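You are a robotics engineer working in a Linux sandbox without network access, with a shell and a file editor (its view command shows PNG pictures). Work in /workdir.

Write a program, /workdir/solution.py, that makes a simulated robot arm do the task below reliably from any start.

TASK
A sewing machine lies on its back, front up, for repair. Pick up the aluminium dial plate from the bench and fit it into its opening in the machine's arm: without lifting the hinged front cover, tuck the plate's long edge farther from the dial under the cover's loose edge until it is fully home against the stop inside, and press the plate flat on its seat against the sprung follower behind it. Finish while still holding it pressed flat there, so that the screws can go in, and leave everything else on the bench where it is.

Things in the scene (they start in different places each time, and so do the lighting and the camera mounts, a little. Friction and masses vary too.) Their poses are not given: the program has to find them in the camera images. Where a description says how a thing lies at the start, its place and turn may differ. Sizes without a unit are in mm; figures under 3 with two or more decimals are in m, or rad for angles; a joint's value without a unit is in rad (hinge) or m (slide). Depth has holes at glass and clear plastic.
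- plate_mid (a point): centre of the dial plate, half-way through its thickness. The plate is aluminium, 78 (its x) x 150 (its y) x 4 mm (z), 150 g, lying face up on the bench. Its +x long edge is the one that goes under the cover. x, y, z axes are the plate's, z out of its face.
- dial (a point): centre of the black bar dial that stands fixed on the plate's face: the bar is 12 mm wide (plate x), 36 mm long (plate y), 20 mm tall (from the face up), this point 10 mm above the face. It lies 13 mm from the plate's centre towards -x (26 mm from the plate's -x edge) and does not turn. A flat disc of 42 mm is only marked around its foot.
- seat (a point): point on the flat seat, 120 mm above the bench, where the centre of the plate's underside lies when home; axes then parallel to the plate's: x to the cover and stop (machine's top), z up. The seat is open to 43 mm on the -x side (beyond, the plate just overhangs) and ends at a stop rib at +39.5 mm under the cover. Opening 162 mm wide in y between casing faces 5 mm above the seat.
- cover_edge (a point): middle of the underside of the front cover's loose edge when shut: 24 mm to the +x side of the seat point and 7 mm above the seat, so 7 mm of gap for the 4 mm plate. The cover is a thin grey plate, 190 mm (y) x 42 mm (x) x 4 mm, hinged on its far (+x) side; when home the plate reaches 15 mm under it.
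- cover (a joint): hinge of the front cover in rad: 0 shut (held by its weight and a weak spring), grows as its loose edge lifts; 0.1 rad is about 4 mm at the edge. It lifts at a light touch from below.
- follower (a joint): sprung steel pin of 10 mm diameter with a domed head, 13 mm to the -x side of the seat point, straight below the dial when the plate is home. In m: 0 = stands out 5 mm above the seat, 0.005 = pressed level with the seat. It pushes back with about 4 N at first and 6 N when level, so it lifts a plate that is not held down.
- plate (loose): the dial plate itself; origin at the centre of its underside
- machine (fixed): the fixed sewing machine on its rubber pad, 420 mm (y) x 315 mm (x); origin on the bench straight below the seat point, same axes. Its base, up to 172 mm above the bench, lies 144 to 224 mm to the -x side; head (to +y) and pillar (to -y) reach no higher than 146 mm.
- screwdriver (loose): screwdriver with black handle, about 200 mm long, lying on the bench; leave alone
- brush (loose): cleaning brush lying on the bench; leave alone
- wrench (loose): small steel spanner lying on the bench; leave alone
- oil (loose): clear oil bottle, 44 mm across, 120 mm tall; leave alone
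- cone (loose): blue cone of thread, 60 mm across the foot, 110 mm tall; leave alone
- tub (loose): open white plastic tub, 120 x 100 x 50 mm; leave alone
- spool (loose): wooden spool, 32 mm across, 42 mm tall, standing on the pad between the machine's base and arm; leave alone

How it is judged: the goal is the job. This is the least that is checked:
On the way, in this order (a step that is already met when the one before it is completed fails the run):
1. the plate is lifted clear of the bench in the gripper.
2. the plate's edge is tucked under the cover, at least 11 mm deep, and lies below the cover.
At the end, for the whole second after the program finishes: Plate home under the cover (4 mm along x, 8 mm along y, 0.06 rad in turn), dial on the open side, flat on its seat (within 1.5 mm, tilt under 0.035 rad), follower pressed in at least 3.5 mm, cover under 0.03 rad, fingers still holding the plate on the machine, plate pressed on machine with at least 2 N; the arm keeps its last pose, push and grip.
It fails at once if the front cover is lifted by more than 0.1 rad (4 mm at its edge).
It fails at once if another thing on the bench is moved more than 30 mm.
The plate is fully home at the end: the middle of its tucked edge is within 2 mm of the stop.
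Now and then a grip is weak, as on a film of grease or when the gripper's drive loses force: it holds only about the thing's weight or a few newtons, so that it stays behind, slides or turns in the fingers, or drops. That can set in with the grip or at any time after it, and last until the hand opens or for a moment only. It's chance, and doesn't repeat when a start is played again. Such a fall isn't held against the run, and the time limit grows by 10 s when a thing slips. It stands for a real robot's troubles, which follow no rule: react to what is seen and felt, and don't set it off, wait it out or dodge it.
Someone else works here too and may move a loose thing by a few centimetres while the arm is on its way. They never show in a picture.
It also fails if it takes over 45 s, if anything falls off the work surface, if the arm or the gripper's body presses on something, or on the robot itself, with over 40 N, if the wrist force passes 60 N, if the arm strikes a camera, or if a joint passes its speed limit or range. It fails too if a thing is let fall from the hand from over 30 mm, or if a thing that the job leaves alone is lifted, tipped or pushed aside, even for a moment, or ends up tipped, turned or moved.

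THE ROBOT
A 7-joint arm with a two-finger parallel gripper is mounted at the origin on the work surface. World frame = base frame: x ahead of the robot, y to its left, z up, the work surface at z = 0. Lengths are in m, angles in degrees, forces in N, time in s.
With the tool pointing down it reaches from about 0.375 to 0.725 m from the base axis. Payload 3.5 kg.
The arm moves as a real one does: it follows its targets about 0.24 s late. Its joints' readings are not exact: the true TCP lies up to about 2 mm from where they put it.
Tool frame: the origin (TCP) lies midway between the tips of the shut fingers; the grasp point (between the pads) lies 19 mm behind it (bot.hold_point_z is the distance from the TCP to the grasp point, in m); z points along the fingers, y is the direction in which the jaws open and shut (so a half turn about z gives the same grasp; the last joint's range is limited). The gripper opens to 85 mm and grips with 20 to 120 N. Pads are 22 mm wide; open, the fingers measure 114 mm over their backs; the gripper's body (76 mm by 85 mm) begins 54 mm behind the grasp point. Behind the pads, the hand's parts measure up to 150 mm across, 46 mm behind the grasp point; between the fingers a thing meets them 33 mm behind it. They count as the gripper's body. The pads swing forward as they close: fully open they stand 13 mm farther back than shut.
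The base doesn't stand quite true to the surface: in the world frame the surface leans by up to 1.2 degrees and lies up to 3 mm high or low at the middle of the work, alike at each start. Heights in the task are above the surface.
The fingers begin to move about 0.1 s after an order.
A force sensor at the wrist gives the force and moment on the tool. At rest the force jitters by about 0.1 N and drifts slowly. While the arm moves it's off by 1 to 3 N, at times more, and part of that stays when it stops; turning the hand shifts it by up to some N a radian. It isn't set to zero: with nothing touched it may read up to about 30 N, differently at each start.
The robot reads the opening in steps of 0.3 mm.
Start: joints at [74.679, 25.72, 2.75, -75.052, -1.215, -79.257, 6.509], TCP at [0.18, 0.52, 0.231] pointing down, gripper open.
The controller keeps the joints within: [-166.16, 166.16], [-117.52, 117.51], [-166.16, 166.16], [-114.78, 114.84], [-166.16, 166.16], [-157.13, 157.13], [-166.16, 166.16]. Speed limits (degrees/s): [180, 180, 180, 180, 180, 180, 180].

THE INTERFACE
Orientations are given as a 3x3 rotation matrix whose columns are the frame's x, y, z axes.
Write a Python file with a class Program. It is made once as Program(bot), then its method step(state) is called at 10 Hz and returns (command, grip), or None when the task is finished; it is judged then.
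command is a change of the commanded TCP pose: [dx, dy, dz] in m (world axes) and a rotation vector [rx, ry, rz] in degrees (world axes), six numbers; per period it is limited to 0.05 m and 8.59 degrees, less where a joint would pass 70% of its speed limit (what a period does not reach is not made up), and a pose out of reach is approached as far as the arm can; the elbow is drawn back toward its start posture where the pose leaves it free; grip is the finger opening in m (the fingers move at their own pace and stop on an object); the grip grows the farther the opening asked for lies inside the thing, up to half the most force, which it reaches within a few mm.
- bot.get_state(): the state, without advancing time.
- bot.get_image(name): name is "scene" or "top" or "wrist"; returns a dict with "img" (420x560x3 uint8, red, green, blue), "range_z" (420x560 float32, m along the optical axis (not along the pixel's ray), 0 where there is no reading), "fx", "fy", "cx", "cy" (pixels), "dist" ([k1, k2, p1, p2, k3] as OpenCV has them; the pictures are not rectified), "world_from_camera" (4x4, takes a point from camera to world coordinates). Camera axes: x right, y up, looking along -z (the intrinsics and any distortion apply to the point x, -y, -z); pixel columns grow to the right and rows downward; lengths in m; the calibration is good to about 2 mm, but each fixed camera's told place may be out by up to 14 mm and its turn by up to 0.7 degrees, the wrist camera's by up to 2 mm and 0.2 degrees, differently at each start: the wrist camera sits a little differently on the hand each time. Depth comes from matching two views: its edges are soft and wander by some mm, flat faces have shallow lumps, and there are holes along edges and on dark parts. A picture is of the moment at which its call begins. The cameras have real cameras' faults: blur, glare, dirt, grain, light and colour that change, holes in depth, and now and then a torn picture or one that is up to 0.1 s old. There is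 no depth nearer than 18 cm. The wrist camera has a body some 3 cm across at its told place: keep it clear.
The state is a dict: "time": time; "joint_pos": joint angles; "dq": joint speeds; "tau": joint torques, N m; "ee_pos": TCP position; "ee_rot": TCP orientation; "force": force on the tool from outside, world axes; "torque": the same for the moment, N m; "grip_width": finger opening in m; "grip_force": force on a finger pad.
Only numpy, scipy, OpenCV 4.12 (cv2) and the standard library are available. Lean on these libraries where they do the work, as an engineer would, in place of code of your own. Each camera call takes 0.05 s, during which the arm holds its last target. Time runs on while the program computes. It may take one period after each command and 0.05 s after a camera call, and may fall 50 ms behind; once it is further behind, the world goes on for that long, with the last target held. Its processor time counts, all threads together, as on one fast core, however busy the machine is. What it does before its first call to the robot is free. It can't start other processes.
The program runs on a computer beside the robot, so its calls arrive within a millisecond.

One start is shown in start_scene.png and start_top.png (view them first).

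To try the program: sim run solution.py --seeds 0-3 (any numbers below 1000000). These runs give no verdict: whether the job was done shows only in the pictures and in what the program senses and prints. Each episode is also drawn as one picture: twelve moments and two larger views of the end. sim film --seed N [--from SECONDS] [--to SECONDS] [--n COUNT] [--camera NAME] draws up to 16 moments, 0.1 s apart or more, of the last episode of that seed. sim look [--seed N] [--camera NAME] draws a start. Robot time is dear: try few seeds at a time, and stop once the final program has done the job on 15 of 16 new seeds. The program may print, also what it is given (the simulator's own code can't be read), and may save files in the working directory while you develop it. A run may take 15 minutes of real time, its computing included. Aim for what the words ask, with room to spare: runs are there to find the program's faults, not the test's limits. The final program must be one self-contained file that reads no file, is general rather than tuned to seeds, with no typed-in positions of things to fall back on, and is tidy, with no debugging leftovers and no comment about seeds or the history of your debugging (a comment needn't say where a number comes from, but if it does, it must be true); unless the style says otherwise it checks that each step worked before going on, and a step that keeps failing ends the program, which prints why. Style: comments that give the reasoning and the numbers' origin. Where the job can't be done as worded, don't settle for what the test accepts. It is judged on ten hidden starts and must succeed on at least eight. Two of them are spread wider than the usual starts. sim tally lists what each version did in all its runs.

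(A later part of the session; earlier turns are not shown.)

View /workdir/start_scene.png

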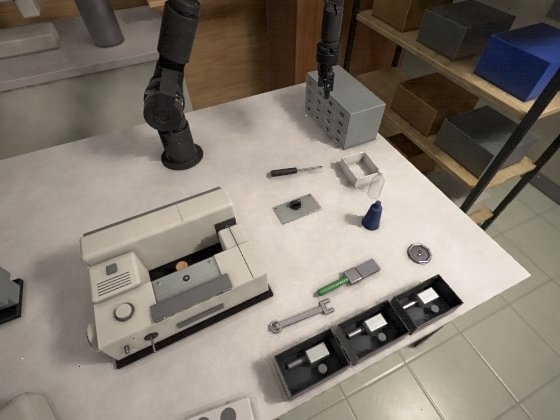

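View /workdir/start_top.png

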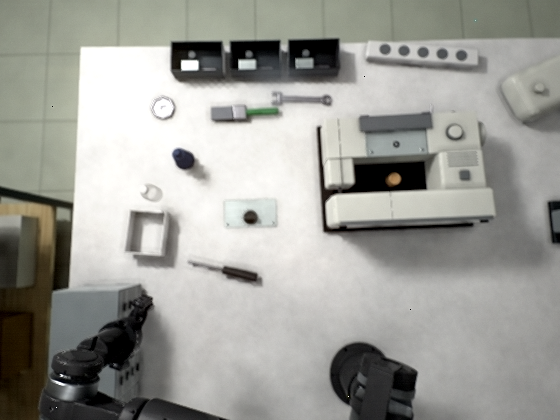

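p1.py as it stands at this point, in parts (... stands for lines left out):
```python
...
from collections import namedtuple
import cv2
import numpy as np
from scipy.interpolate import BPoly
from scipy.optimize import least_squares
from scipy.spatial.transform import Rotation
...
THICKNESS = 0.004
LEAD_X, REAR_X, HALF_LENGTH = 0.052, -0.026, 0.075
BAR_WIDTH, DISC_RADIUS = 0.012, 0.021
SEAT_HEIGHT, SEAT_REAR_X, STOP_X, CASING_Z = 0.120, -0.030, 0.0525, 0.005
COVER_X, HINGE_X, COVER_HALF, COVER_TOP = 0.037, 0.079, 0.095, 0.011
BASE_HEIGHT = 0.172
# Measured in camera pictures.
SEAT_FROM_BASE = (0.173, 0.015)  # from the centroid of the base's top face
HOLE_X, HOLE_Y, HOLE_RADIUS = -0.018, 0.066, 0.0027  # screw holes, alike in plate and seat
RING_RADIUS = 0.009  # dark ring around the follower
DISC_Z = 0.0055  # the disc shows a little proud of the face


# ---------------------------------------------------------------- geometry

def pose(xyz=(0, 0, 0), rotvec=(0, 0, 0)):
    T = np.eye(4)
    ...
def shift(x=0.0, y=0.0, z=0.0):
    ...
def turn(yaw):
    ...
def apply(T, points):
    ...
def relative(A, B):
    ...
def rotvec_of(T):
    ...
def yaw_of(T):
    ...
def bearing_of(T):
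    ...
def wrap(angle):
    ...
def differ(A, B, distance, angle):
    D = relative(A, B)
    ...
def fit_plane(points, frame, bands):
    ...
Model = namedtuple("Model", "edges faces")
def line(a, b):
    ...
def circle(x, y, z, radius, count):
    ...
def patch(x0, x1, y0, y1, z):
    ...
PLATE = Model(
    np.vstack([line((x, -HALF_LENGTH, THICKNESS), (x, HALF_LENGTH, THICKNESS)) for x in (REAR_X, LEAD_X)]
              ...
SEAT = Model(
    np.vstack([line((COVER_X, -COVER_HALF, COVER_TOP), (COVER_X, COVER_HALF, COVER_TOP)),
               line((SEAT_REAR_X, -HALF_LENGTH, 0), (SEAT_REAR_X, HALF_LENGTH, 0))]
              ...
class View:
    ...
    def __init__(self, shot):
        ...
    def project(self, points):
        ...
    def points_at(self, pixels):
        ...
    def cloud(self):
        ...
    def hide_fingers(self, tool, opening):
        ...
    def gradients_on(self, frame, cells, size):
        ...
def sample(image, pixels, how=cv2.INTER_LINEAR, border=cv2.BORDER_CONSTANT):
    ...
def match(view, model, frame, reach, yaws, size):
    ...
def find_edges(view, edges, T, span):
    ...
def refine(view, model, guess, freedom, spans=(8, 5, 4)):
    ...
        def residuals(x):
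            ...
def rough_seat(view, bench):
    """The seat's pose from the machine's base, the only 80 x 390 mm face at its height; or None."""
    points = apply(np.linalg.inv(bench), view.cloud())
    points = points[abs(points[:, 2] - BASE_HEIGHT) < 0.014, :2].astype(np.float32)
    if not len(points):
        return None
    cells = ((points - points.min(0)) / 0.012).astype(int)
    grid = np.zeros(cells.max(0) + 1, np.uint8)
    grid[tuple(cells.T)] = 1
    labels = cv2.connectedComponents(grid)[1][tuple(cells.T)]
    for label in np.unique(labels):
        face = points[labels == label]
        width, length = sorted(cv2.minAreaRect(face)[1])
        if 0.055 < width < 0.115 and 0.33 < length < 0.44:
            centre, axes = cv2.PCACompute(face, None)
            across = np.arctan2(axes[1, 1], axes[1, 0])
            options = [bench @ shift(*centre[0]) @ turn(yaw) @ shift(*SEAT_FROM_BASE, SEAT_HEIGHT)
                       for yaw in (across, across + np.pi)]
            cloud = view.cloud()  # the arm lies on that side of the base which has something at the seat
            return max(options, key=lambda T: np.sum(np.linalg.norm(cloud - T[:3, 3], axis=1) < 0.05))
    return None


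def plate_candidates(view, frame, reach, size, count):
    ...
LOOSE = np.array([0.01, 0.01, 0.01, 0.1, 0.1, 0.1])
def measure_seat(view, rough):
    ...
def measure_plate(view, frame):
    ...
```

```bash
cd /workdir; python3 - <<'E'
s=open('p1.py').read()
s=s.replace('''    points = apply(np.linalg.inv(bench), view.cloud())
    points = points[abs(points[:, 2] - BASE_HEIGHT) < 0.014, :2].astype(np.float32)
''','''    cloud = view.cloud()
    points = apply(np.linalg.inv(bench), cloud[np.linalg.norm(cloud, axis=1) < 0.9])  # not the room beyond
    points = points[abs(points[:, 2] - BASE_HEIGHT) < 0.014, :2].astype(np.float32)
''').replace('''            cloud = view.cloud()  # the arm lies on that side of the base which has something at the seat
''','''            # The machine's arm lies on that side of the base which has something at the seat's place.
''').replace('0.066, 0.0027','0.066, 0.0026')
open('p1.py','w').write(s)
E
cat > p2.py <<'E'


# ---------------------------------------------------------------- acting

PERIOD = 0.1
WIDE, AJAR, SHUT = 0.085, 0.040, 0.0
TIP_GAP = 0.0025
TILT = np.radians(4)

class Setback(Exception):
    pass

def grasp(side):
    return shift(z=THICKNESS + TIP_GAP) @ turn(side * np.pi / 2) @ pose(rotvec=(np.pi, 0, 0))

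def raised(T, z):
    return shift(z=z - T[2, 3]) @ T

import pickle
np.set_printoptions(precision=2,suppress=True,linewidth=170)
def sh(T): return np.r_[T[:3,3]*1000,np.degrees(rotvec_of(T))]

class Program:
    def __init__(self, bot):
        self.bot = bot
        self.opening = WIDE
        self.script = self.run()
        self.shots=[]

    def step(self, state):
        self.state = state
        return next(self.script, None)

    @property
    def tool(self):
        T = shift(*self.state["ee_pos"])
        T[:3, :3] = self.state["ee_rot"]
        return T

    def command(self, target):
        change = np.r_[target[:3, 3] - self.target[:3, 3], np.degrees(rotvec_of(target @ np.linalg.inv(self.target)))]
        self.target = target
        return change, self.opening

    def wait(self, seconds):
        for _ in range(round(seconds / PERIOD)):
            yield self.command(self.target)

    def move(self, goal, via=(), speed=0.42):
        start = self.target
        curve = BPoly(np.array([T[:3, 3] for T in (start, *via, goal)])[:, None], [0, 1])
        twist = wrap(yaw_of(goal) - bearing_of(goal)) - wrap(yaw_of(start) - bearing_of(start))
        yaw = twist + wrap(bearing_of(goal) - bearing_of(start))
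        lean = rotvec_of(turn(-yaw) @ goal @ np.linalg.inv(start))
        ease = lambda t: t * t * (3 - 2 * t)
        pace = np.linalg.norm(np.diff(curve(ease(np.linspace(0, 1, 51))), axis=0), axis=1).max() * 50
        duration = max(pace / speed, 1.5 * abs(yaw) / 1.4, 1.5 * abs(twist) / 1.9, np.sqrt(4 * pace / 1.0), 3*np.linalg.norm(lean), 0.2)
        for u in ease(np.linspace(0, 1, int(np.ceil(duration / PERIOD)) + 1)[1:]):
            T = turn(u * yaw) @ pose(rotvec=u * lean) @ start
            T[:3, 3] = curve(u)
            yield self.command(T)

    def look(self):
        self.state = self.bot.get_state()
        shot=self.bot.get_image("wrist");self.shots.append((shot,self.state))
        view = View(shot)
        view.hide_fingers(self.tool, self.state["grip_width"])
        print(self.state['time'],'look err',sh(relative(self.target,self.tool)),self.state['joint_pos'].round(),self.state['grip_width'],self.state['grip_force'],self.state['force'])
        return view

    def run(self):
        print(sh(self.tool))
        v=View(self.bot.get_image('top'));b=fit_plane(v.cloud(),np.eye(4),(.04,.015,.008,.004));seat=rough_seat(v,b)
        plate=plate_candidates(v,b@shift(.5,.1),.5,.003,5)[0][1]
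        self.target=self.tool
        for i in range(6):
            yield from self.wait(.1);print(sh(self.tool))
        self.target=self.tool
        side=min((1,-1),key=lambda s:abs(wrap(yaw_of(plate@grasp(s))-bearing_of(plate))))
        G=grasp(side)
        yield from self.move(seat@shift(z=.12)@G);yield from self.wait(.5)
        q,seat=measure_seat(self.look(),seat);print(q,sh(seat))
        yield from self.move(plate@shift(z=.12)@G,[raised(plate,.25)]);yield from self.wait(.5)
        q,plate=measure_plate(self.look(),plate);print(q,sh(plate))
        self.opening=AJAR
        yield from self.move(plate@shift(z=.03)@G);yield from self.wait(.6)
        q,p=refine(self.look(),PLATE,plate,np.array([.01,.01,.0001,.0003,.0003,.1]),(16,8,5));print(q,sh(relative(plate,p)));plate=p
        self.target=self.tool
        yield from self.move(plate@G,speed=.06);yield from self.wait(.3)
        self.opening=SHUT
        for i in range(8):
            yield from self.wait(.1);print(self.state['grip_width'],self.state['grip_force'],self.state['force'])
        def inhand():
            v=self.look();g=self.tool@np.linalg.inv(G)
            q,p=refine(v,PLATE,g,LOOSE,(16,8,5));print('  held',q,sh(relative(g,p)));return relative(self.tool,p)
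        inhand()
        yield from self.move(plate@shift(z=.02)@G);yield from self.wait(.2)
        inhand()
        yield from self.move(raised(self.target,.19))
        yield from self.move(seat@shift(x=-.022,z=.025)@G,[raised(seat@shift(y=.25),.2),raised(seat,.18)]);yield from self.wait(.4)
        inhand();inhand()
        def at(x,z,t): return seat@shift(x+LEAD_X,0,z)@pose(rotvec=(0,t,0))@shift(-LEAD_X)@G
        x,z,t=-.022,.008,TILT
        yield from self.move(at(x,z,t));yield from self.wait(.5)
        f0,m0=self.state['force'],self.state['torque']
        def F(tag):
            f=(self.state['force']-f0)@seat[:3,:3]
            print(tag,round(self.state['time'],1),np.array([x,z])*1000,sh(relative(seat,self.tool@np.linalg.inv(G)@shift(LEAD_X)))-[52,0,0,0,0,0],f,(self.state['torque']-m0)@seat[:3,:3]);return f
        while F('d')[2]<7 and z>-.008:
            z-=.0005;yield self.command(at(x,z,t))
        for i in range(10):
            F('w');yield self.command(at(x,z,t))
        inhand()
        while (f:=F('s'))[0]>-10 and x<.006:
            x+=.001 if x<-.005 else .0004;z+=(f[2]-9)*.00001;yield self.command(at(x,z,t))
        for i in range(6):
            F('w');yield self.command(at(x,z,t))
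        inhand()
        for i in range(30):
            f=F('p');t=max(0,t-TILT/12);z+=(f[2]-13)*.00001;x+=(f[0]+5)*.00001;yield self.command(at(x,z,t))
        inhand()
        pickle.dump((self.shots,seat,side),open('d/r_%d.pkl'%(plate[0,3]*100),'wb'))
E
cat p1.py p2.py > t.py; sim run t.py --seeds 0-1
```

```text
seed 0: ran (28.58 s, 0.43 s of it while the program computed)
  peaks (forces smoothed over 0.04 s; joint_speed as a share of its limit): {'wrist_N': 27.78, 'joint_speed': 0.36}
  printed:
    [ 178.16  521.32  231.12 -146.36 -104.53   -0.09]
    [ 178.24  521.33  231.17 -146.37 -104.53   -0.11]
    [ 178.24  521.34  231.17 -146.37 -104.53   -0.11]
    [ 178.24  521.34  231.17 -146.37 -104.53   -0.11]
    [ 178.23  521.33  231.18 -146.37 -104.53   -0.11]
    [ 178.24  521.33  231.16 -146.37 -104.53   -0.11]
    [ 178.24  521.34  231.18 -146.37 -104.53   -0.11]
    4.525 look err [-0.02  2.38  0.03 -0.08 -0.14  0.08] [-14.  39.  -5. -53.   3. -89. -96.] 0.084956 0.0 [  6.36  13.38 -22.08]
    0.9737991266375546 [ 578.91 -219.68  115.36    0.86    0.83  -11.31]
    7.675 look err [-0.36  1.85 -0.3  -0.08 -0.13  0.12] [ 32.  40.   4. -67.  -2. -73. -33.] 0.084956 0.0 [  7.06  13.31 -22.18]
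      cand 0.66 0.98
    0.9849624060150376 [533.63 317.34  -0.36   1.05   0.39 -19.69]
    9.2833 look err [-0.89  2.52 -0.41 -0.08 -0.13  0.19] [ 33.  45.   4. -75.  -2. -60. -34.] 0.039942 0.0 [  6.68  12.98 -21.76]
    0.9103448275862069 [ 0.58 -0.45 -0.04 -0.   -0.   -0.27]
    0.039942 0.0 [  6.92  13.3  -21.96]
    0.026628 0.0 [  6.97  13.14 -21.87]
    0.011729 4.991221949458122 [  6.08  12.52 -18.78]
    0.010461 64.96837019920349 [  5.86  14.19 -12.48]
    0.010461 64.82717871665955 [  6.16  14.1  -14.07]
    0.010461 64.83088374137878 [  6.14  13.87 -13.78]
    0.010461 64.80940103530884 [  6.36  13.58 -14.06]
    0.010461 64.8026704788208 [  6.4   13.78 -14.1 ]
    11.2333 look err [-0.11 -0.24 -0.01  0.01 -0.06 -0.05] [ 33.  47.   4. -77.  -2. -56. -33.] 0.010461 64.8026704788208 [  6.4   13.78 -14.1 ]
      held 0.9736842105263158 [ 1.67 -0.06 -1.3   1.14 -0.46  0.03]
    11.8833 look err [-0.73 -1.19  3.95  0.1  -0.21 -0.1 ] [ 33.  45.   4. -76.  -2. -58. -33.] 0.010461 63.4857702255249 [  6.81  12.73 -23.82]
      held 0.9736842105263158 [ 1.67  0.02 -1.01  1.05 -0.07 -0.03]
    15.8333 look err [ 2.01  0.15  1.55  0.14  0.01 -0.18] [-18.  36.   3. -71.  -1. -73. -94.] 0.010461 63.46906900405884 [  6.46  13.45 -23.66]
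      held 1.0 [ 1.91  0.37  0.68 -0.46  0.53  0.23]
    15.8833 look err [ 1.45  0.01  1.51  0.13  0.   -0.15] [-18.  36.   3. -72.  -1. -73. -94.] 0.010461 63.46873998641968 [  6.39  13.46 -23.73]
      held 1.0 [ 1.91  0.36  0.69 -0.49  0.46  0.23]
    d 16.7 [-22.   8.] [-21.98  -0.04   8.08  -0.01   3.92  -0.  ] [0. 0. 0.] [0. 0. 0.]
    d 16.8 [-22.    7.5] [-22.01  -0.03   7.94  -0.01   3.96  -0.  ] [ 0.04 -0.14 -0.21] [-0.02  0.   -0.  ]
    d 16.9 [-22.   7.] [-21.97  -0.04   7.81  -0.01   3.98  -0.01] [ 0.33 -0.38 -0.1 ] [-0.01 -0.   -0.01]
    d 17.0 [-22.    6.5] [-21.89  -0.04   7.67  -0.01   3.98  -0.01] [ 0.11 -0.42  0.13] [-0.03  0.    0.  ]
    d 17.1 [-22.   6.] [-21.84  -0.07   7.5   -0.01   3.99  -0.01] [ 0.11 -0.28  0.22] [-0.02  0.01 -0.  ]
    d 17.2 [-22.    5.5] [-21.42  -0.12   7.33  -0.02   3.93  -0.01] [ 0.26 -0.59  0.21] [-0.02 -0.01  0.  ]
    d 17.3 [-22.   5.] [-21.61  -0.08   6.55  -0.02   3.96  -0.01] [ 0.12 -0.48 -0.23] [-0.02  0.01  0.01]
    d 17.4 [-22.    4.5] [-21.81  -0.06   5.77  -0.01   3.98  -0.01] [ 0.08 -0.82 -0.32] [-0.03  0.01  0.  ]
    d 17.5 [-22.   4.] [-21.94  -0.05   5.11  -0.01   3.99  -0.01] [ 0.1  -0.8  -0.73] [-0.04 -0.    0.01]
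    d 17.6 [-22.    3.5] [-22.    -0.03   4.54  -0.01   4.    -0.01] [-0.11 -0.53 -0.67] [-0.04  0.01  0.01]
    d 17.7 [-22.   3.] [-22.04  -0.03   3.97  -0.01   4.    -0.01] [-0.34 -0.5  -0.44] [-0.03  0.01  0.  ]
    d 17.8 [-22.    2.5] [-22.06  -0.04   3.44  -0.01   4.01  -0.01] [-0.3  -0.25 -0.17] [-0.02  0.01 -0.  ]
    d 17.9 [-22.   2.] [-22.09  -0.03   2.91  -0.01   4.01  -0.01] [-0.1  -0.21  0.04] [-0.02 -0.    0.  ]
    d 18.0 [-22.    1.5] [-22.08  -0.02   2.4   -0.01   4.01  -0.01] [ 0.07 -0.41  0.19] [-0.03 -0.   -0.  ]
    d 18.1 [-22.   1.] [-22.09  -0.05   1.93  -0.01   4.01  -0.01] [-0.09 -0.2   1.04] [ 0.    0.01 -0.01]
    d 18.2 [-22.    0.5] [-21.97   0.02   1.77  -0.02   3.98   0.15] [-0.52 -0.72  3.17] [ 0.01  0.08 -0.  ]
    d 18.3 [-22.  -0.] [-21.88  -0.03   1.47  -0.03   3.96   0.11] [-0.24 -0.49  4.15] [0.02 0.08 0.01]
    d 18.4 [-22.   -0.5] [-21.89  -0.07   0.85  -0.03   3.96   0.07] [-0.41 -0.53  4.45] [-0.    0.05  0.01]
    d 18.5 [-22.  -1.] [-21.89  -0.07   0.24  -0.02   3.97   0.04] [-0.   -0.48  4.96] [ 0.    0.01 -0.  ]
    d 18.6 [-22.   -1.5] [-21.91  -0.08  -0.34  -0.02   3.97   0.03] [ 0.02 -0.37  4.7 ] [ 0.01 -0.03  0.  ]
    d 18.7 [-22.  -2.] [-21.94  -0.13  -0.66  -0.02   3.97   0.02] [-0.91 -0.1   7.62] [0.13 0.06 0.02]
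    w 18.7 [-22.  -2.] [-21.94  -0.13  -0.66  -0.02   3.97   0.02] [-0.91 -0.1   7.62] [0.13 0.06 0.02]
    w 18.8 [-22.  -2.] [-21.98  -0.14  -0.83  -0.03   3.98   0.02] [-1.17  0.19  9.42] [0.14 0.02 0.01]
    w 18.9 [-22.  -2.] [-22.01  -0.14  -0.93  -0.04   3.98   0.02] [-0.95  0.07 10.53] [ 0.17 -0.02  0.01]
    w 19.0 [-22.  -2.] [-22.03  -0.16  -0.99  -0.04   3.98   0.02] [-1.05  0.03 11.33] [ 0.18 -0.04  0.01]
    w 19.1 [-22.  -2.] [-22.04  -0.16  -1.03  -0.04   3.99   0.02] [-0.94  0.13 11.93] [ 0.2  -0.05 -0.  ]
    w 19.2 [-22.  -2.] [-22.05  -0.15  -1.06  -0.04   3.99   0.02] [-1.15  0.38 12.44] [ 0.21 -0.05 -0.  ]
    w 19.3 [-22.  -2.] [-22.07  -0.15  -1.1   -0.04   4.     0.02] [-1.25  0.24 12.39] [ 0.21 -0.06  0.01]
    w 19.4 [-22.  -2.] [-22.07  -0.15  -1.12  -0.04   4.     0.02] [-1.19  0.36 12.95] [ 0.21 -0.07  0.02]
    w 19.5 [-22.  -2.] [-22.09  -0.15  -1.15  -0.04   4.01   0.02] [-1.18  0.33 13.11] [ 0.22 -0.07  0.01]
    w 19.6 [-22.  -2.] [-22.09  -0.15  -1.17  -0.04   4.02   0.02] [-1.09  0.55 13.46] [ 0.22 -0.08  0.  ]
    19.7333 look err [-0.16 -0.15 -0.82  0.02 -0.05 -0.02] [-19.  40.   5. -69.  -3. -76. -93.] 0.010461 65.52650928497314 [ 5.46 14.14 -9.65]
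      held 1.0 [ 1.85  0.2  -0.1   0.49 -0.14 -0.06]
    s 19.7 [-22.  -2.] [-22.1   -0.15  -1.19  -0.05   4.02   0.03] [-1.13  0.46 13.86] [ 0.22 -0.08 -0.  ]
    s 19.9 [-21.    -1.95] [-22.09  -0.16  -1.2   -0.05   4.02   0.03] [-1.23  0.53 14.08] [ 0.24 -0.1   0.  ]
    s 20.0 [-20.   -1.9] [-22.11  -0.16  -1.22  -0.05   4.03   0.03] [-1.28  0.29 14.12] [ 0.22 -0.09 -0.01]
    s 20.1 [-19.    -1.85] [-22.15  -0.16  -1.37  -0.06   4.09   0.03] [-1.4   0.56 15.1 ] [ 0.22 -0.12 -0.02]
    s 20.2 [-18.    -1.79] [-21.99  -0.21  -1.38  -0.06   4.19   0.03] [-3.22  0.55 16.35] [0.24 0.25 0.02]
    s 20.3 [-17.    -1.71] [-21.18  -0.37  -1.36  -0.07   4.2    0.02] [-3.32 -0.1  15.94] [0.19 0.26 0.02]
    s 20.4 [-16.    -1.65] [-20.25  -0.5   -1.35  -0.08   4.21   0.01] [-3.21 -0.24 15.62] [0.15 0.28 0.03]
    s 20.5 [-15.    -1.58] [-19.3   -0.6   -1.31  -0.08   4.21   0.01] [-2.98 -0.28 15.28] [0.14 0.26 0.02]
    s 20.6 [-14.    -1.52] [-18.34  -0.65  -1.29  -0.08   4.22   0.  ] [-2.75 -0.14 15.15] [0.13 0.26 0.01]
    s 20.7 [-13.    -1.45] [-17.34  -0.68  -1.25  -0.09   4.22   0.  ] [-2.62 -0.32 14.57] [0.11 0.27 0.01]
    s 20.8 [-12.   -1.4] [-16.37  -0.7   -1.24  -0.09   4.22   0.  ] [-3.4  -0.44 14.9 ] [0.11 0.29 0.01]
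    s 20.9 [-11.    -1.34] [-15.38  -0.71  -1.19  -0.09   4.23  -0.  ] [-3.24 -0.48 14.64] [0.11 0.29 0.02]
    s 21.0 [-10.    -1.28] [-14.4   -0.69  -1.18  -0.08   4.23  -0.  ] [-3.13 -0.66 14.45] [0.1  0.29 0.02]
    s 21.1 [-9.   -1.23] [-13.41  -0.7   -1.14  -0.08   4.23  -0.  ] [-2.96 -0.63 14.29] [0.09 0.28 0.  ]
    s 21.2 [-8.   -1.18] [-12.42  -0.69  -1.12  -0.08   4.24  -0.  ] [-3.26 -0.32 14.35] [0.1  0.28 0.02]
    s 21.3 [-7.   -1.12] [-11.44  -0.7   -1.09  -0.08   4.24  -0.  ] [-3.26  0.17 14.23] [0.1  0.28 0.01]
    s 21.4 [-6.   -1.07] [-10.44  -0.68  -1.07  -0.08   4.24  -0.  ] [-3.33 -0.16 14.03] [0.1  0.29 0.01]
    s 21.5 [-5.   -1.02] [-9.45 -0.66 -1.03 -0.08  4.24  0.  ] [-3.22 -0.16 13.63] [0.1  0.28 0.01]
    s 21.6 [-4.6  -0.97] [-8.47 -0.64 -1.02 -0.08  4.25  0.  ] [-3.04 -0.08 13.16] [0.1  0.27 0.01]
    s 21.7 [-4.2  -0.93] [-7.65 -0.64 -1.   -0.08  4.25  0.  ] [-2.89  0.   13.06] [0.09 0.29 0.02]
    s 21.8 [-3.8  -0.89] [-7.03 -0.64 -0.98 -0.08  4.25  0.  ] [-2.65  0.16 13.11] [0.11 0.26 0.01]
    s 21.9 [-3.4  -0.85] [-6.54 -0.62 -0.96 -0.08  4.25  0.  ] [-2.82 -0.24 13.33] [0.1  0.27 0.01]
    s 22.0 [-3.   -0.81] [-6.12 -0.61 -0.94 -0.08  4.25  0.  ] [-2.89 -0.26 13.02] [0.1  0.29 0.  ]
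    s 22.1 [-2.6  -0.77] [-5.71 -0.6  -0.92 -0.07  4.26  0.  ] [-2.72 -0.31 13.08] [0.1  0.29 0.01]
    s 22.2 [-2.2  -0.73] [-5.31 -0.6  -0.92 -0.07  4.26  0.  ] [-2.79 -0.26 12.51] [0.1  0.27 0.01]
    s 22.3 [-1.8  -0.69] [-4.92 -0.58 -0.9  -0.07  4.26  0.  ] [-2.94 -0.22 12.5 ] [0.09 0.29 0.01]
    s 22.4 [-1.4  -0.66] [-4.52 -0.57 -0.88 -0.07  4.26  0.  ] [-2.61 -0.06 12.39] [0.09 0.27 0.01]
    s 22.5 [-1.   -0.62] [-4.14 -0.58 -0.87 -0.07  4.27  0.  ] [-2.72 -0.34 12.47] [0.09 0.29 0.01]
    s 22.6 [-0.6  -0.59] [-3.75 -0.57 -0.85 -0.07  4.27  0.  ] [-2.68 -0.26 12.28] [0.09 0.3  0.  ]
    s 22.7 [-0.2  -0.55] [-3.35 -0.56 -0.85 -0.07  4.27  0.  ] [-2.41 -0.48 11.97] [0.09 0.25 0.  ]
    s 22.8 [ 0.2  -0.53] [-2.95 -0.54 -0.84 -0.07  4.27  0.  ] [-2.35 -0.41 11.7 ] [0.08 0.28 0.01]
    s 22.9 [ 0.6 -0.5] [-2.57 -0.53 -0.83 -0.07  4.28  0.01] [-2.5   0.04 11.92] [0.1  0.3  0.01]
    s 23.0 [ 1.   -0.47] [-2.17 -0.52 -0.82 -0.07  4.28  0.01] [-2.58 -0.38 11.74] [0.08 0.26 0.01]
    s 23.1 [ 1.4  -0.44] [-1.86 -0.51 -0.82 -0.06  4.29  0.  ] [-3.24 -0.42 12.36] [ 0.1   0.4  -0.01]
    s 23.2 [ 1.8  -0.41] [-1.74 -0.56 -0.8  -0.06  4.33 -0.09] [-4.69 -0.04 12.71] [ 0.16  0.62 -0.03]
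    s 23.3 [ 2.2  -0.37] [-1.68 -0.58 -0.82 -0.06  4.38 -0.13] [-6.23  0.17 13.71] [ 0.22  0.9  -0.02]
    s 23.4 [ 2.6  -0.32] [-1.67 -0.56 -0.85 -0.05  4.44 -0.12] [-7.76  0.54 14.42] [ 0.26  1.22 -0.03]
    s 23.5 [ 3.   -0.27] [-1.66 -0.55 -0.88 -0.05  4.5  -0.13] [-9.32  0.92 15.19] [ 0.31  1.51 -0.04]
    s 23.6 [ 3.4  -0.21] [-1.66 -0.55 -0.91 -0.05  4.56 -0.12] [-10.79   1.15  15.84] [ 0.34  1.81 -0.04]
    w 23.6 [ 3.4  -0.21] [-1.66 -0.55 -0.91 -0.05  4.56 -0.12] [-10.79   1.15  15.84] [ 0.34  1.81 -0.04]
    w 23.7 [ 3.4  -0.21] [-1.65 -0.57 -0.93 -0.04  4.62 -0.13] [-12.81   1.18  16.76] [ 0.38  2.1  -0.04]
    w 23.8 [ 3.4  -0.21] [-1.66 -0.55 -0.96 -0.04  4.66 -0.13] [-13.45   1.4   17.18] [ 0.41  2.3  -0.05]
    w 23.9 [ 3.4  -0.21] [-1.64 -0.55 -0.96 -0.04  4.68 -0.12] [-14.03   1.45  17.11] [ 0.42  2.36 -0.05]
    w 24.0 [ 3.4  -0.21] [-1.65 -0.54 -0.97 -0.04  4.69 -0.12] [-14.28   1.39  17.26] [ 0.43  2.4  -0.05]
    w 24.1 [ 3.4  -0.21] [-1.64 -0.55 -0.95 -0.04  4.69 -0.12] [-14.23   1.38  17.24] [ 0.43  2.42 -0.06]
    24.1833 look err [-0.45 -4.9   0.48  0.69 -0.03  0.13] [-20.  43.   7. -63.  -4. -80. -92.] 0.010461 65.81383109092712 [-7.31 17.64 -6.08]
      held 0.8521739130434782 [ 0.82  0.03 -0.02 -1.54  7.23 -0.24]
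    p 24.2 [ 3.4  -0.21] [-1.65 -0.57 -0.96 -0.04  4.69 -0.13] [-14.39   1.44  17.21] [ 0.44  2.43 -0.05]
    p 24.3 [ 3.31 -0.17] [-1.64 -0.55 -0.95 -0.04  4.69 -0.12] [-14.31   1.43  17.31] [ 0.45  2.44 -0.05]
    p 24.4 [ 3.21 -0.12] [-1.64 -0.55 -0.96 -0.04  4.69 -0.12] [-14.6    1.5   17.86] [ 0.46  2.52 -0.06]
    p 24.5 [ 3.12 -0.07] [-1.72 -0.58 -1.4  -0.06  4.58 -0.12] [-17.54   2.55  23.12] [ 0.64  2.84 -0.07]
    p 24.6 [2.99 0.03] [-1.69 -0.59 -1.4  -0.07  4.3  -0.12] [-17.44   3.09  23.02] [ 0.67  2.81 -0.08]
    p 24.7 [2.87 0.13] [-1.66 -0.59 -1.4  -0.05  3.97 -0.12] [-17.44   2.82  22.85] [ 0.67  2.72 -0.07]
    p 24.8 [2.74 0.23] [-1.63 -0.59 -1.38 -0.04  3.62 -0.12] [-16.41   3.    22.16] [ 0.64  2.61 -0.06]
    p 24.9 [2.63 0.32] [-1.59 -0.58 -1.34 -0.03  3.27 -0.12] [-15.91   2.81  21.79] [ 0.61  2.5  -0.05]
    p 25.0 [2.52 0.41] [-1.55 -0.62 -1.3  -0.02  2.92 -0.13] [-14.71   2.88  21.05] [ 0.65  2.35 -0.03]
    p 25.1 [2.42 0.49] [-1.51 -0.64 -1.25  0.    2.56 -0.13] [-14.16   3.16  20.82] [ 0.72  2.23 -0.03]
    p 25.2 [2.33 0.56] [-1.47 -0.63 -1.22  0.01  2.2  -0.13] [-13.39   2.77  20.5 ] [ 0.7   2.14 -0.02]
    p 25.3 [2.25 0.64] [-1.44 -0.65 -1.18  0.01  1.85 -0.13] [-13.41   3.03  20.  ] [ 0.69  2.03 -0.01]
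    p 25.4 [2.16 0.71] [-1.4  -0.66 -1.13  0.01  1.5  -0.13] [-12.45   3.04  19.73] [ 0.66  1.93 -0.01]
    p 25.5 [2.09 0.78] [-1.38 -0.68 -1.1   0.01  1.15 -0.13] [-11.96   2.58  19.42] [ 0.63  1.82 -0.  ]
    p 25.6 [2.02 0.84] [-1.34 -0.67 -1.03  0.01  0.9  -0.13] [-11.32   2.41  18.87] [0.6  1.73 0.  ]
    p 25.7 [1.96 0.9 ] [-1.32 -0.69 -1.    0.01  0.77 -0.13] [-11.08   2.48  18.91] [0.59 1.66 0.  ]
    p 25.8 [1.89 0.96] [-1.32 -0.7  -0.97  0.01  0.7  -0.14] [-10.44   2.31  18.52] [0.57 1.6  0.01]
    p 25.9 [1.84 1.01] [-1.33 -0.68 -0.97  0.01  0.67 -0.13] [-10.08   2.19  18.16] [0.55 1.55 0.01]
    p 26.0 [1.79 1.07] [-1.31 -0.68 -0.94  0.01  0.65 -0.13] [-9.76  2.19 17.92] [0.55 1.5  0.01]
    p 26.1 [1.74 1.11] [-1.32 -0.69 -0.91  0.01  0.64 -0.14] [-9.52  2.09 17.36] [0.53 1.44 0.01]
    p 26.2 [1.7  1.16] [-1.32 -0.7  -0.91  0.01  0.64 -0.14] [-9.11  1.93 17.15] [0.51 1.39 0.02]
    p 26.3 [1.66 1.2 ] [-1.31 -0.68 -0.87  0.01  0.63 -0.14] [-8.79  1.93 16.83] [0.5  1.35 0.02]
    p 26.4 [1.62 1.24] [-1.31 -0.69 -0.87  0.01  0.62 -0.14] [-8.57  1.84 16.48] [0.49 1.3  0.01]
    p 26.5 [1.58 1.27] [-1.3  -0.69 -0.83  0.01  0.61 -0.14] [-8.28  1.77 16.29] [0.48 1.26 0.  ]
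    p 26.6 [1.55 1.31] [-1.3  -0.7  -0.83  0.01  0.61 -0.14] [-8.1   1.76 15.88] [0.46 1.23 0.01]
    p 26.7 [1.52 1.33] [-1.3  -0.69 -0.81  0.01  0.61 -0.14] [-7.89  1.61 15.76] [0.46 1.2  0.01]
    p 26.8 [1.49 1.36] [-1.3  -0.68 -0.81  0.01  0.6  -0.14] [-7.7   1.57 15.66] [0.45 1.15 0.02]
    p 26.9 [1.46 1.39] [-1.31 -0.7  -0.8   0.01  0.6  -0.14] [-7.4   1.61 15.32] [0.44 1.13 0.03]
    p 27.0 [1.44 1.41] [-1.31 -0.7  -0.78  0.01  0.6  -0.14] [-7.27  1.37 15.37] [0.43 1.1  0.02]
    p 27.1 [1.42 1.44] [-1.31 -0.69 -0.78  0.01  0.59 -0.14] [-7.11  1.36 15.  ] [0.44 1.08 0.02]
    27.2333 look err [-0.56 -2.62  1.68  0.59  0.01  0.14] [-20.  40.   6. -69.  -3. -73. -92.] 0.010461 65.60215473175049 [-0.12 16.25 -8.65]
      held 0.7053571428571429 [-0.77  0.57 -0.45  3.74  7.71 -0.71]
seed 1: ran (27.19 s, 0.44 s of it while the program computed)
  peaks (forces smoothed over 0.04 s; joint_speed as a share of its limit): {'wrist_N': 25.51, 'joint_speed': 0.29}
  printed:
    [ 178.16  521.33  231.11 -146.36 -104.53   -0.09]
    [ 178.23  521.33  231.17 -146.37 -104.53   -0.11]
    [ 178.24  521.34  231.18 -146.36 -104.53   -0.11]
    [ 178.25  521.33  231.17 -146.37 -104.53   -0.11]
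    [ 178.24  521.34  231.18 -146.37 -104.53   -0.11]
    [ 178.22  521.34  231.17 -146.36 -104.54   -0.11]
    [ 178.22  521.34  231.17 -146.36 -104.53   -0.11]
    4.3333 look err [ 0.55 -2.43  0.69 -0.16 -0.13  0.02] [  6.  39. -15. -57.  11. -86.  73.] 0.084956 0.0 [-1.76 -9.63 -5.27]
    0.9212962962962963 [608.04 -73.68 117.99   0.63   0.23  10.38]
    6.6833 look err [ 1.54  2.31 -0.81 -0.09 -0.1   0.2 ] [ 27.  30.   8. -86.  -3. -64.  20.] 0.084956 0.0 [ -0.23 -12.88  -5.61]
      cand 0.63 0.71
    0.712 [497.89 239.36   1.07   0.37  -0.65 105.99]
    8.2917 look err [ 1.27  2.81 -0.16 -0.1  -0.16  0.23] [ 28.  36.   4. -90.  -3. -53.  17.] 0.039942 0.0 [ -0.33 -12.59  -5.17]
    0.697841726618705 [-0.55  0.49 -0.25  0.01  0.    0.6 ]
    0.039942 0.0 [  0.04 -12.6   -5.61]
    0.026628 0.0 [  0.02 -12.77  -5.6 ]
    0.011729 5.14372855424881 [ -0.61 -12.1   -0.32]
    0.010461 64.11066055297852 [ -0.44 -12.44   1.02]
    0.010461 63.785812854766846 [  0.51 -12.12  -1.2 ]
    0.010461 64.00542497634888 [ -0.25 -12.64   0.39]
    0.010461 64.04421329498291 [ -0.5  -12.67   0.65]
    0.010461 64.05261039733887 [ -0.5  -12.58   0.73]
    10.2417 look err [-0.19 -0.47 -0.03  0.02  0.03  0.07] [ 29.  39.   2. -91.  -1. -49.  16.] 0.010461 64.05261039733887 [ -0.5  -12.58   0.73]
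      held 0.9714285714285714 [ 0.14  0.01 -2.32  1.19 -1.6   0.21]
    10.8917 look err [-0.26 -0.52  3.37  0.   -0.07 -0.02] [ 30.  38.   2. -91.  -1. -51.  15.] 0.010461 63.03905367851257 [  0.21 -12.53  -6.9 ]
      held 0.9528301886792453 [ 0.3  -0.01 -2.56  1.07 -1.41  0.2 ]
    14.1417 look err [-0.31 -0.55  0.54  0.01  0.02 -0.17] [  4.  38. -11. -70.   8. -73.  72.] 0.010461 63.02028179168701 [-1.5  -9.51 -6.71]
      held 0.9238095238095239 [-0.05 -0.53 -1.33  0.31 -0.34  0.06]
    14.1917 look err [-1.27 -0.74  0.54  0.01  0.02 -0.2 ] [  4.  38. -11. -70.   8. -73.  72.] 0.010461 63.020771741867065 [-0.78 -9.86 -6.07]
      held 0.8846153846153846 [-0.18 -0.59 -0.17  0.37  0.94  0.11]
    d 15.0 [-22.   8.] [-21.61   0.56   8.09  -0.03   3.9    0.03] [0. 0. 0.] [0. 0. 0.]
    d 15.1 [-22.    7.5] [-21.23   0.49   7.54  -0.03   3.94   0.04] [-0.15 -0.3   0.17] [-0.02 -0.   -0.  ]
    d 15.2 [-22.   7.] [-21.2    0.54   6.92  -0.02   4.01   0.04] [ 0.13  0.03 -0.42] [-0.   -0.01  0.01]
    d 15.3 [-22.    6.5] [-21.82   0.66   6.63  -0.     4.08   0.04] [ 0.07 -0.15 -0.54] [-0.01 -0.01 -0.  ]
    d 15.4 [-22.   6.] [-22.05   0.69   6.54  -0.     4.07   0.03] [ 0.2  -0.13  0.09] [-0.  0.  0.]
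    d 15.5 [-22.    5.5] [-22.     0.7    6.33  -0.01   4.03   0.03] [ 0.07 -0.07 -0.22] [-0.01 -0.    0.  ]
    d 15.6 [-22.   5.] [-21.96   0.69   6.01  -0.01   4.01   0.03] [-0.21 -0.15 -0.38] [ 0.   -0.    0.01]
    d 15.7 [-22.    4.5] [-21.93   0.7    5.6   -0.01   3.99   0.03] [-0.11  0.27 -0.39] [-0.01 -0.    0.01]
    d 15.8 [-22.   4.] [-21.92   0.69   5.14  -0.02   3.99   0.03] [-0.24 -0.05 -0.38] [ 0.01 -0.   -0.  ]
    d 15.9 [-22.    3.5] [-21.92   0.69   4.63  -0.02   3.98   0.03] [-0.07  0.01 -0.19] [-0.    0.01  0.01]
    d 16.0 [-22.   3.] [-21.9    0.69   4.15  -0.02   3.98   0.03] [-0.49  0.02 -0.3 ] [-0.01  0.   -0.01]
    d 16.1 [-22.    2.5] [-21.89   0.68   3.67  -0.02   3.98   0.03] [-0.43 -0.14 -0.18] [-0.   -0.    0.01]
    d 16.2 [-22.   2.] [-21.91   0.66   3.15  -0.02   3.98   0.03] [-0.29  0.26  0.08] [-0.01 -0.01 -0.  ]
    d 16.3 [-22.    1.5] [-21.9    0.67   2.66  -0.02   3.98   0.03] [-0.22  0.01  0.02] [-0.01  0.    0.01]
    d 16.4 [-22.   1.] [-21.84   0.64   2.32  -0.03   3.96   0.04] [-0.37  0.13  1.76] [0.02 0.02 0.  ]
    d 16.5 [-22.    0.5] [-21.73   0.63   2.18  -0.04   3.94   0.18] [-0.76  0.37  3.92] [0.05 0.06 0.  ]
    d 16.6 [-22.  -0.] [-21.69   0.6    1.73  -0.04   3.92   0.13] [-0.36  0.33  4.16] [ 0.03  0.05 -0.01]
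    d 16.7 [-22.   -0.5] [-21.7    0.6    1.11  -0.04   3.93   0.1 ] [-0.37  0.5   4.52] [0.01 0.03 0.  ]
    d 16.8 [-22.  -1.] [-21.72   0.57   0.5   -0.04   3.94   0.07] [-0.16  0.17  4.34] [ 0.01 -0.01  0.01]
    d 16.9 [-22.   -1.5] [-21.73   0.58  -0.07  -0.04   3.94   0.06] [-0.06  0.12  4.98] [-0.01 -0.04  0.01]
    d 17.0 [-22.  -2.] [-21.76   0.58  -0.57  -0.03   3.95   0.05] [-0.63  0.15  6.28] [ 0.01 -0.02 -0.  ]
    d 17.1 [-22.   -2.5] [-21.8    0.57  -0.75  -0.04   3.95   0.05] [-0.93  0.63  8.19] [ 0.07 -0.   -0.  ]
    w 17.1 [-22.   -2.5] [-21.8    0.57  -0.75  -0.04   3.95   0.05] [-0.93  0.63  8.19] [ 0.07 -0.   -0.  ]
    w 17.2 [-22.   -2.5] [-21.84   0.58  -0.88  -0.05   3.95   0.05] [-0.9   0.87  9.63] [ 0.1  -0.03 -0.01]
    w 17.3 [-22.   -2.5] [-21.87   0.57  -0.97  -0.05   3.95   0.05] [-1.09  0.83 10.43] [ 0.12 -0.05  0.  ]
    w 17.4 [-22.   -2.5] [-21.89   0.57  -1.02  -0.05   3.95   0.05] [-1.02  0.92 11.08] [ 0.14 -0.07  0.01]
    w 17.5 [-22.   -2.5] [-21.89   0.57  -1.03  -0.05   3.95   0.05] [-1.08  0.99 11.24] [ 0.13 -0.08 -0.01]
    w 17.6 [-22.   -2.5] [-21.91   0.56  -1.03  -0.05   3.95   0.05] [-1.    0.95 11.19] [ 0.12 -0.07 -0.01]
    w 17.7 [-22.   -2.5] [-21.91   0.56  -1.04  -0.05   3.95   0.05] [-0.97  1.05 11.24] [ 0.13 -0.07 -0.01]
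    w 17.8 [-22.   -2.5] [-21.91   0.56  -1.04  -0.05   3.95   0.05] [-1.05  1.07 11.27] [ 0.12 -0.07 -0.01]
    w 17.9 [-22.   -2.5] [-21.9    0.57  -1.03  -0.05   3.95   0.05] [-1.03  0.97 11.4 ] [ 0.12 -0.08 -0.01]
    w 18.0 [-22.   -2.5] [-21.91   0.57  -1.04  -0.05   3.95   0.05] [-1.08  0.99 11.28] [ 0.12 -0.08 -0.  ]
    18.1417 look err [-0.53  0.02 -1.41  0.05  0.05 -0.05] [ -3.  39.   2. -70.  -1. -75.  78.] 0.010461 64.63290095329285 [-2.56 -9.    4.64]
      held 0.9902912621359223 [-0.13 -0.2  -1.43  0.83 -1.69  0.41]
    s 18.1 [-22.   -2.5] [-21.91   0.57  -1.05  -0.05   3.95   0.05] [-1.04  0.88 11.22] [ 0.13 -0.07 -0.  ]
    s 18.3 [-21.    -2.48] [-21.91   0.56  -1.04  -0.05   3.95   0.05] [-1.04  0.91 11.19] [ 0.12 -0.07  0.  ]
    s 18.4 [-20.    -2.46] [-21.92   0.56  -1.09  -0.05   3.98   0.05] [-0.97  0.79 11.79] [ 0.1  -0.08 -0.01]
    s 18.5 [-19.    -2.43] [-21.95   0.56  -1.16  -0.06   4.02   0.05] [-1.42  0.7  12.56] [ 0.07 -0.09 -0.01]
    s 18.6 [-18.    -2.39] [-21.83   0.57  -0.83  -0.06   4.07   0.04] [-1.66  0.18  8.38] [-0.02  0.1   0.02]
    s 18.7 [-17.   -2.4] [-21.11   0.6   -0.64  -0.05   4.06  -0.08] [-0.7  -0.27  6.38] [-0.04  0.11  0.01]
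    s 18.8 [-16.    -2.42] [-20.17   0.62  -0.61  -0.04   4.06  -0.14] [-0.98  0.08  6.07] [-0.02  0.1   0.  ]
    s 18.9 [-15.    -2.45] [-18.9    0.6   -0.63  -0.05   4.04  -0.12] [-1.26 -0.19  7.17] [-0.01  0.11 -0.01]
    s 19.0 [-14.    -2.47] [-17.85   0.56  -0.63  -0.05   4.04  -0.12] [-1.05 -0.12  7.18] [-0.    0.13  0.  ]
    s 19.1 [-13.    -2.49] [-16.85   0.55  -0.63  -0.05   4.03  -0.12] [-1.26 -0.41  7.12] [-0.01  0.12  0.  ]
    s 19.2 [-12.    -2.51] [-15.85   0.52  -0.63  -0.06   4.03  -0.12] [-1.32 -0.22  7.38] [-0.01  0.14  0.01]
    s 19.3 [-11.    -2.53] [-14.84   0.51  -0.64  -0.06   4.03  -0.12] [-0.77 -0.13  7.02] [0.   0.14 0.  ]
    s 19.4 [-10.    -2.55] [-13.83   0.51  -0.64  -0.06   4.03  -0.12] [-0.79 -0.46  7.19] [-0.    0.13  0.01]
    s 19.5 [-9.   -2.56] [-12.85   0.49  -0.65  -0.06   4.03  -0.12] [-1.19 -0.28  7.57] [-0.01  0.13  0.  ]
    s 19.6 [-8.   -2.58] [-11.83   0.49  -0.63  -0.06   4.03  -0.12] [-1.43 -0.32  7.46] [-0.    0.15  0.  ]
    s 19.7 [-7.   -2.59] [-10.83   0.5   -0.65  -0.06   4.03  -0.12] [-1.83 -0.17  7.89] [-0.01  0.16 -0.  ]
    s 19.8 [-6.  -2.6] [-9.83  0.48 -0.65 -0.06  4.03 -0.12] [-1.22 -0.45  7.53] [ 0.01  0.15 -0.01]
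    s 19.9 [-5.   -2.62] [-8.83  0.48 -0.65 -0.06  4.03 -0.12] [-1.35  0.05  7.49] [0.   0.17 0.01]
    s 20.0 [-4.6  -2.63] [-7.83  0.46 -0.64 -0.07  4.03 -0.12] [-1.58 -0.2   7.72] [-0.    0.17 -0.  ]
    s 20.1 [-4.2  -2.65] [-6.99  0.46 -0.65 -0.07  4.03 -0.12] [-1.46  0.05  7.49] [-0.    0.17 -0.  ]
    s 20.2 [-3.8  -2.66] [-6.36  0.47 -0.65 -0.07  4.03 -0.12] [-1.43  0.2   7.88] [-0.    0.16 -0.  ]
    s 20.3 [-3.4  -2.67] [-5.87  0.46 -0.65 -0.07  4.03 -0.12] [-1.44  0.1   7.57] [-0.    0.15 -0.  ]
    s 20.4 [-3.   -2.69] [-5.43  0.46 -0.65 -0.07  4.03 -0.12] [-1.24  0.    7.78] [0.01 0.14 0.01]
    s 20.5 [-2.6 -2.7] [-5.01  0.44 -0.65 -0.07  4.03 -0.12] [-1.34 -0.    7.66] [0.01 0.17 0.02]
    s 20.6 [-2.2  -2.71] [-4.6   0.44 -0.65 -0.07  4.03 -0.12] [-1.34 -0.35  8.11] [0.01 0.18 0.01]
    s 20.7 [-1.8  -2.72] [-4.2   0.42 -0.65 -0.07  4.03 -0.12] [-1.39 -0.43  8.28] [-0.    0.16  0.  ]
    s 20.8 [-1.4  -2.73] [-3.8   0.41 -0.66 -0.07  4.03 -0.12] [-1.66 -0.14  8.56] [-0.    0.17  0.  ]
    s 20.9 [-1.   -2.73] [-3.4   0.42 -0.66 -0.07  4.03 -0.12] [-1.76 -0.5   8.12] [0.01 0.19 0.01]
    s 21.0 [-0.6  -2.74] [-2.98  0.42 -0.65 -0.07  4.02 -0.12] [-1.31 -0.16  8.08] [0.   0.18 0.  ]
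    s 21.1 [-0.2  -2.75] [-2.59  0.41 -0.67 -0.07  4.02 -0.12] [-1.3  -0.4   8.18] [0.   0.17 0.01]
    s 21.2 [ 0.2  -2.76] [-2.19  0.41 -0.66 -0.07  4.03 -0.12] [-1.24 -0.24  8.02] [ 0.01  0.16 -0.  ]
    s 21.3 [ 0.6  -2.77] [-1.79  0.41 -0.67 -0.08  4.03 -0.12] [-1.19 -0.01  8.29] [0.01 0.2  0.  ]
    s 21.4 [ 1.   -2.78] [-1.38  0.4  -0.67 -0.08  4.02 -0.12] [-1.52 -0.09  8.4 ] [0.01 0.19 0.01]
    s 21.5 [ 1.4  -2.78] [-0.99  0.41 -0.67 -0.08  4.03 -0.12] [-1.5   0.01  8.28] [-0.    0.18  0.  ]
    s 21.6 [ 1.8  -2.79] [-0.6   0.41 -0.67 -0.08  4.03 -0.12] [-1.48  0.05  8.66] [ 0.02  0.24 -0.02]
    s 21.7 [ 2.2  -2.79] [-0.48  0.41 -0.69 -0.07  4.07 -0.14] [-2.9   0.6   9.53] [ 0.09  0.47 -0.07]
    s 21.8 [ 2.6  -2.79] [-0.36  0.39 -0.74 -0.06  4.11 -0.16] [-3.77  1.03  9.96] [ 0.13  0.67 -0.12]
    s 21.9 [ 3.   -2.78] [-0.3   0.4  -0.78 -0.05  4.15 -0.17] [-5.5   1.21 10.74] [ 0.21  0.91 -0.16]
    s 22.0 [ 3.4  -2.76] [-0.27  0.38 -0.82 -0.04  4.21 -0.18] [-7.12  1.7  11.61] [ 0.3   1.2  -0.16]
    s 22.1 [ 3.8  -2.73] [-0.27  0.39 -0.85 -0.03  4.26 -0.19] [-8.52  2.3  12.4 ] [ 0.38  1.48 -0.16]
    s 22.2 [ 4.2 -2.7] [-0.27  0.38 -0.91 -0.02  4.32 -0.2 ] [-10.04   2.78  13.13] [ 0.46  1.77 -0.17]
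    w 22.2 [ 4.2 -2.7] [-0.27  0.38 -0.91 -0.02  4.32 -0.2 ] [-10.04   2.78  13.13] [ 0.46  1.77 -0.17]
    w 22.3 [ 4.2 -2.7] [-0.26  0.38 -0.94 -0.01  4.37 -0.2 ] [-11.52   3.09  14.03] [ 0.55  2.04 -0.17]
    w 22.4 [ 4.2 -2.7] [-0.26  0.36 -0.96 -0.    4.41 -0.21] [-12.48   3.46  14.5 ] [ 0.59  2.23 -0.16]
    w 22.5 [ 4.2 -2.7] [-0.26  0.37 -0.97  0.    4.43 -0.21] [-13.01   3.58  14.83] [ 0.62  2.32 -0.16]
    w 22.6 [ 4.2 -2.7] [-0.25  0.36 -0.98  0.    4.44 -0.21] [-13.21   3.71  14.92] [ 0.62  2.34 -0.17]
    w 22.7 [ 4.2 -2.7] [-0.26  0.36 -0.98  0.    4.44 -0.22] [-13.32   3.64  15.04] [ 0.64  2.37 -0.18]
    22.7917 look err [-0.55  4.52 -1.8  -0.45 -0.01  0.22] [ -5.  42.   6. -66.  -4. -78.  81.] 0.010461 64.98648047447205 [-15.3   -8.42   8.66]
      held 0.7029702970297029 [ -3.57  -2.21  -1.46 -10.59   0.45   0.43]
    p 22.8 [ 4.2 -2.7] [-0.27  0.35 -1.    0.    4.45 -0.22] [-13.48   3.8   15.18] [ 0.65  2.4  -0.17]
    p 22.9 [ 4.12 -2.68] [-0.26  0.37 -1.02  0.01  4.46 -0.22] [-13.89   4.09  15.41] [ 0.67  2.48 -0.18]
    p 23.0 [ 4.03 -2.66] [-0.26  0.36 -1.02  0.01  4.45 -0.22] [-13.95   4.16  15.69] [ 0.7   2.47 -0.18]
    p 23.1 [ 3.94 -2.63] [-0.34  0.32 -1.47 -0.01  4.34 -0.21] [-16.17   5.2   20.36] [ 0.91  2.76 -0.2 ]
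    p 23.2 [ 3.83 -2.55] [-0.33  0.31 -1.46 -0.04  4.07 -0.19] [-15.83   5.06  20.46] [ 0.91  2.7  -0.22]
    p 23.3 [ 3.72 -2.48] [-0.31  0.3  -1.46 -0.04  3.74 -0.19] [-16.02   4.86  20.1 ] [ 0.86  2.61 -0.22]
    p 23.4 [ 3.61 -2.41] [-0.28  0.29 -1.44 -0.05  3.4  -0.18] [-15.05   4.65  19.43] [ 0.83  2.53 -0.2 ]
    p 23.5 [ 3.51 -2.34] [-0.25  0.27 -1.39 -0.05  3.05 -0.18] [-14.6    4.81  19.19] [ 0.8   2.42 -0.2 ]
    p 23.6 [ 3.41 -2.28] [-0.24  0.25 -1.36 -0.05  2.7  -0.18] [-14.4    4.49  18.83] [ 0.77  2.34 -0.19]
    p 23.7 [ 3.32 -2.22] [-0.21  0.24 -1.33 -0.05  2.35 -0.18] [-13.78   3.98  18.41] [ 0.73  2.23 -0.18]
    p 23.8 [ 3.23 -2.17] [-0.18  0.22 -1.29 -0.05  2.   -0.18] [-13.15   3.63  18.26] [ 0.7   2.15 -0.19]
    p 23.9 [ 3.15 -2.12] [-0.17  0.2  -1.26 -0.06  1.65 -0.18] [-12.42   3.84  17.75] [ 0.67  2.06 -0.17]
    p 24.0 [ 3.07 -2.07] [-0.14  0.18 -1.2  -0.06  1.3  -0.18] [-12.32   3.87  17.46] [ 0.64  1.99 -0.18]
    p 24.1 [ 3.   -2.03] [-0.12  0.19 -1.16 -0.06  0.95 -0.17] [-12.4    3.76  17.35] [ 0.62  1.92 -0.18]
    p 24.2 [ 2.93 -1.98] [-0.1   0.15 -1.08 -0.05  0.7  -0.18] [-11.91   3.34  17.57] [ 0.59  1.88 -0.18]
    p 24.3 [ 2.86 -1.94] [-0.07  0.15 -0.98 -0.04  0.56 -0.18] [-11.74   3.29  18.  ] [ 0.58  1.89 -0.19]
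    p 24.4 [ 2.79 -1.89] [-0.06  0.16 -0.92 -0.03  0.5  -0.18] [-11.55   3.45  17.77] [ 0.56  1.88 -0.19]
    p 24.5 [ 2.72 -1.84] [-0.06  0.18 -0.9  -0.02  0.46 -0.17] [-11.26   3.27  17.63] [ 0.55  1.86 -0.18]
    p 24.6 [ 2.66 -1.79] [-0.04  0.17 -0.87 -0.01  0.44 -0.18] [-10.89   3.36  17.2 ] [ 0.54  1.79 -0.18]
    p 24.7 [ 2.6  -1.75] [-0.05  0.16 -0.86 -0.02  0.43 -0.18] [-10.39   3.38  17.01] [ 0.54  1.73 -0.19]
    p 24.8 [ 2.55 -1.71] [-0.05  0.16 -0.84 -0.02  0.42 -0.18] [-10.28   3.29  16.74] [ 0.53  1.66 -0.19]
    p 24.9 [ 2.5  -1.67] [-0.05  0.16 -0.84 -0.02  0.41 -0.17] [-9.82  3.2  16.22] [ 0.51  1.61 -0.19]
    p 25.0 [ 2.45 -1.64] [-0.05  0.17 -0.83 -0.02  0.41 -0.17] [-9.58  3.1  16.  ] [ 0.5   1.56 -0.19]
    p 25.1 [ 2.4  -1.61] [-0.05  0.16 -0.82 -0.02  0.4  -0.17] [-9.16  2.96 15.64] [ 0.48  1.5  -0.18]
    p 25.2 [ 2.36 -1.58] [-0.05  0.17 -0.81 -0.02  0.39 -0.17] [-8.89  2.88 15.31] [ 0.46  1.46 -0.19]
    p 25.3 [ 2.32 -1.56] [-0.05  0.18 -0.81 -0.02  0.39 -0.17] [-8.66  2.87 15.02] [ 0.44  1.41 -0.18]
    p 25.4 [ 2.28 -1.54] [-0.05  0.18 -0.81 -0.03  0.38 -0.17] [-8.48  2.77 14.87] [ 0.43  1.37 -0.18]
    p 25.5 [ 2.25 -1.52] [-0.06  0.18 -0.8  -0.03  0.38 -0.17] [-8.24  2.64 14.5 ] [ 0.42  1.33 -0.18]
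    p 25.6 [ 2.22 -1.51] [-0.06  0.16 -0.8  -0.03  0.37 -0.17] [-7.95  2.59 14.36] [ 0.4   1.3  -0.18]
    p 25.7 [ 2.19 -1.49] [-0.06  0.17 -0.79 -0.03  0.37 -0.17] [-7.85  2.55 14.17] [ 0.4   1.27 -0.18]
    25.8417 look err [-0.32  2.16 -1.04 -0.36  0.03  0.17] [ -5.  39.   5. -71.  -3. -71.  80.] 0.010461 65.01790165901184 [-9.26 -8.54  7.39]
      held 0.6633663366336634 [ -4.42  -5.83  -0.43 -19.43   3.15   0.34]
seed 0 drawn, picture: /workdir/pics/film_13_0.png
seed 1 drawn, picture: /workdir/pics/film_13_1.png
2 run
```

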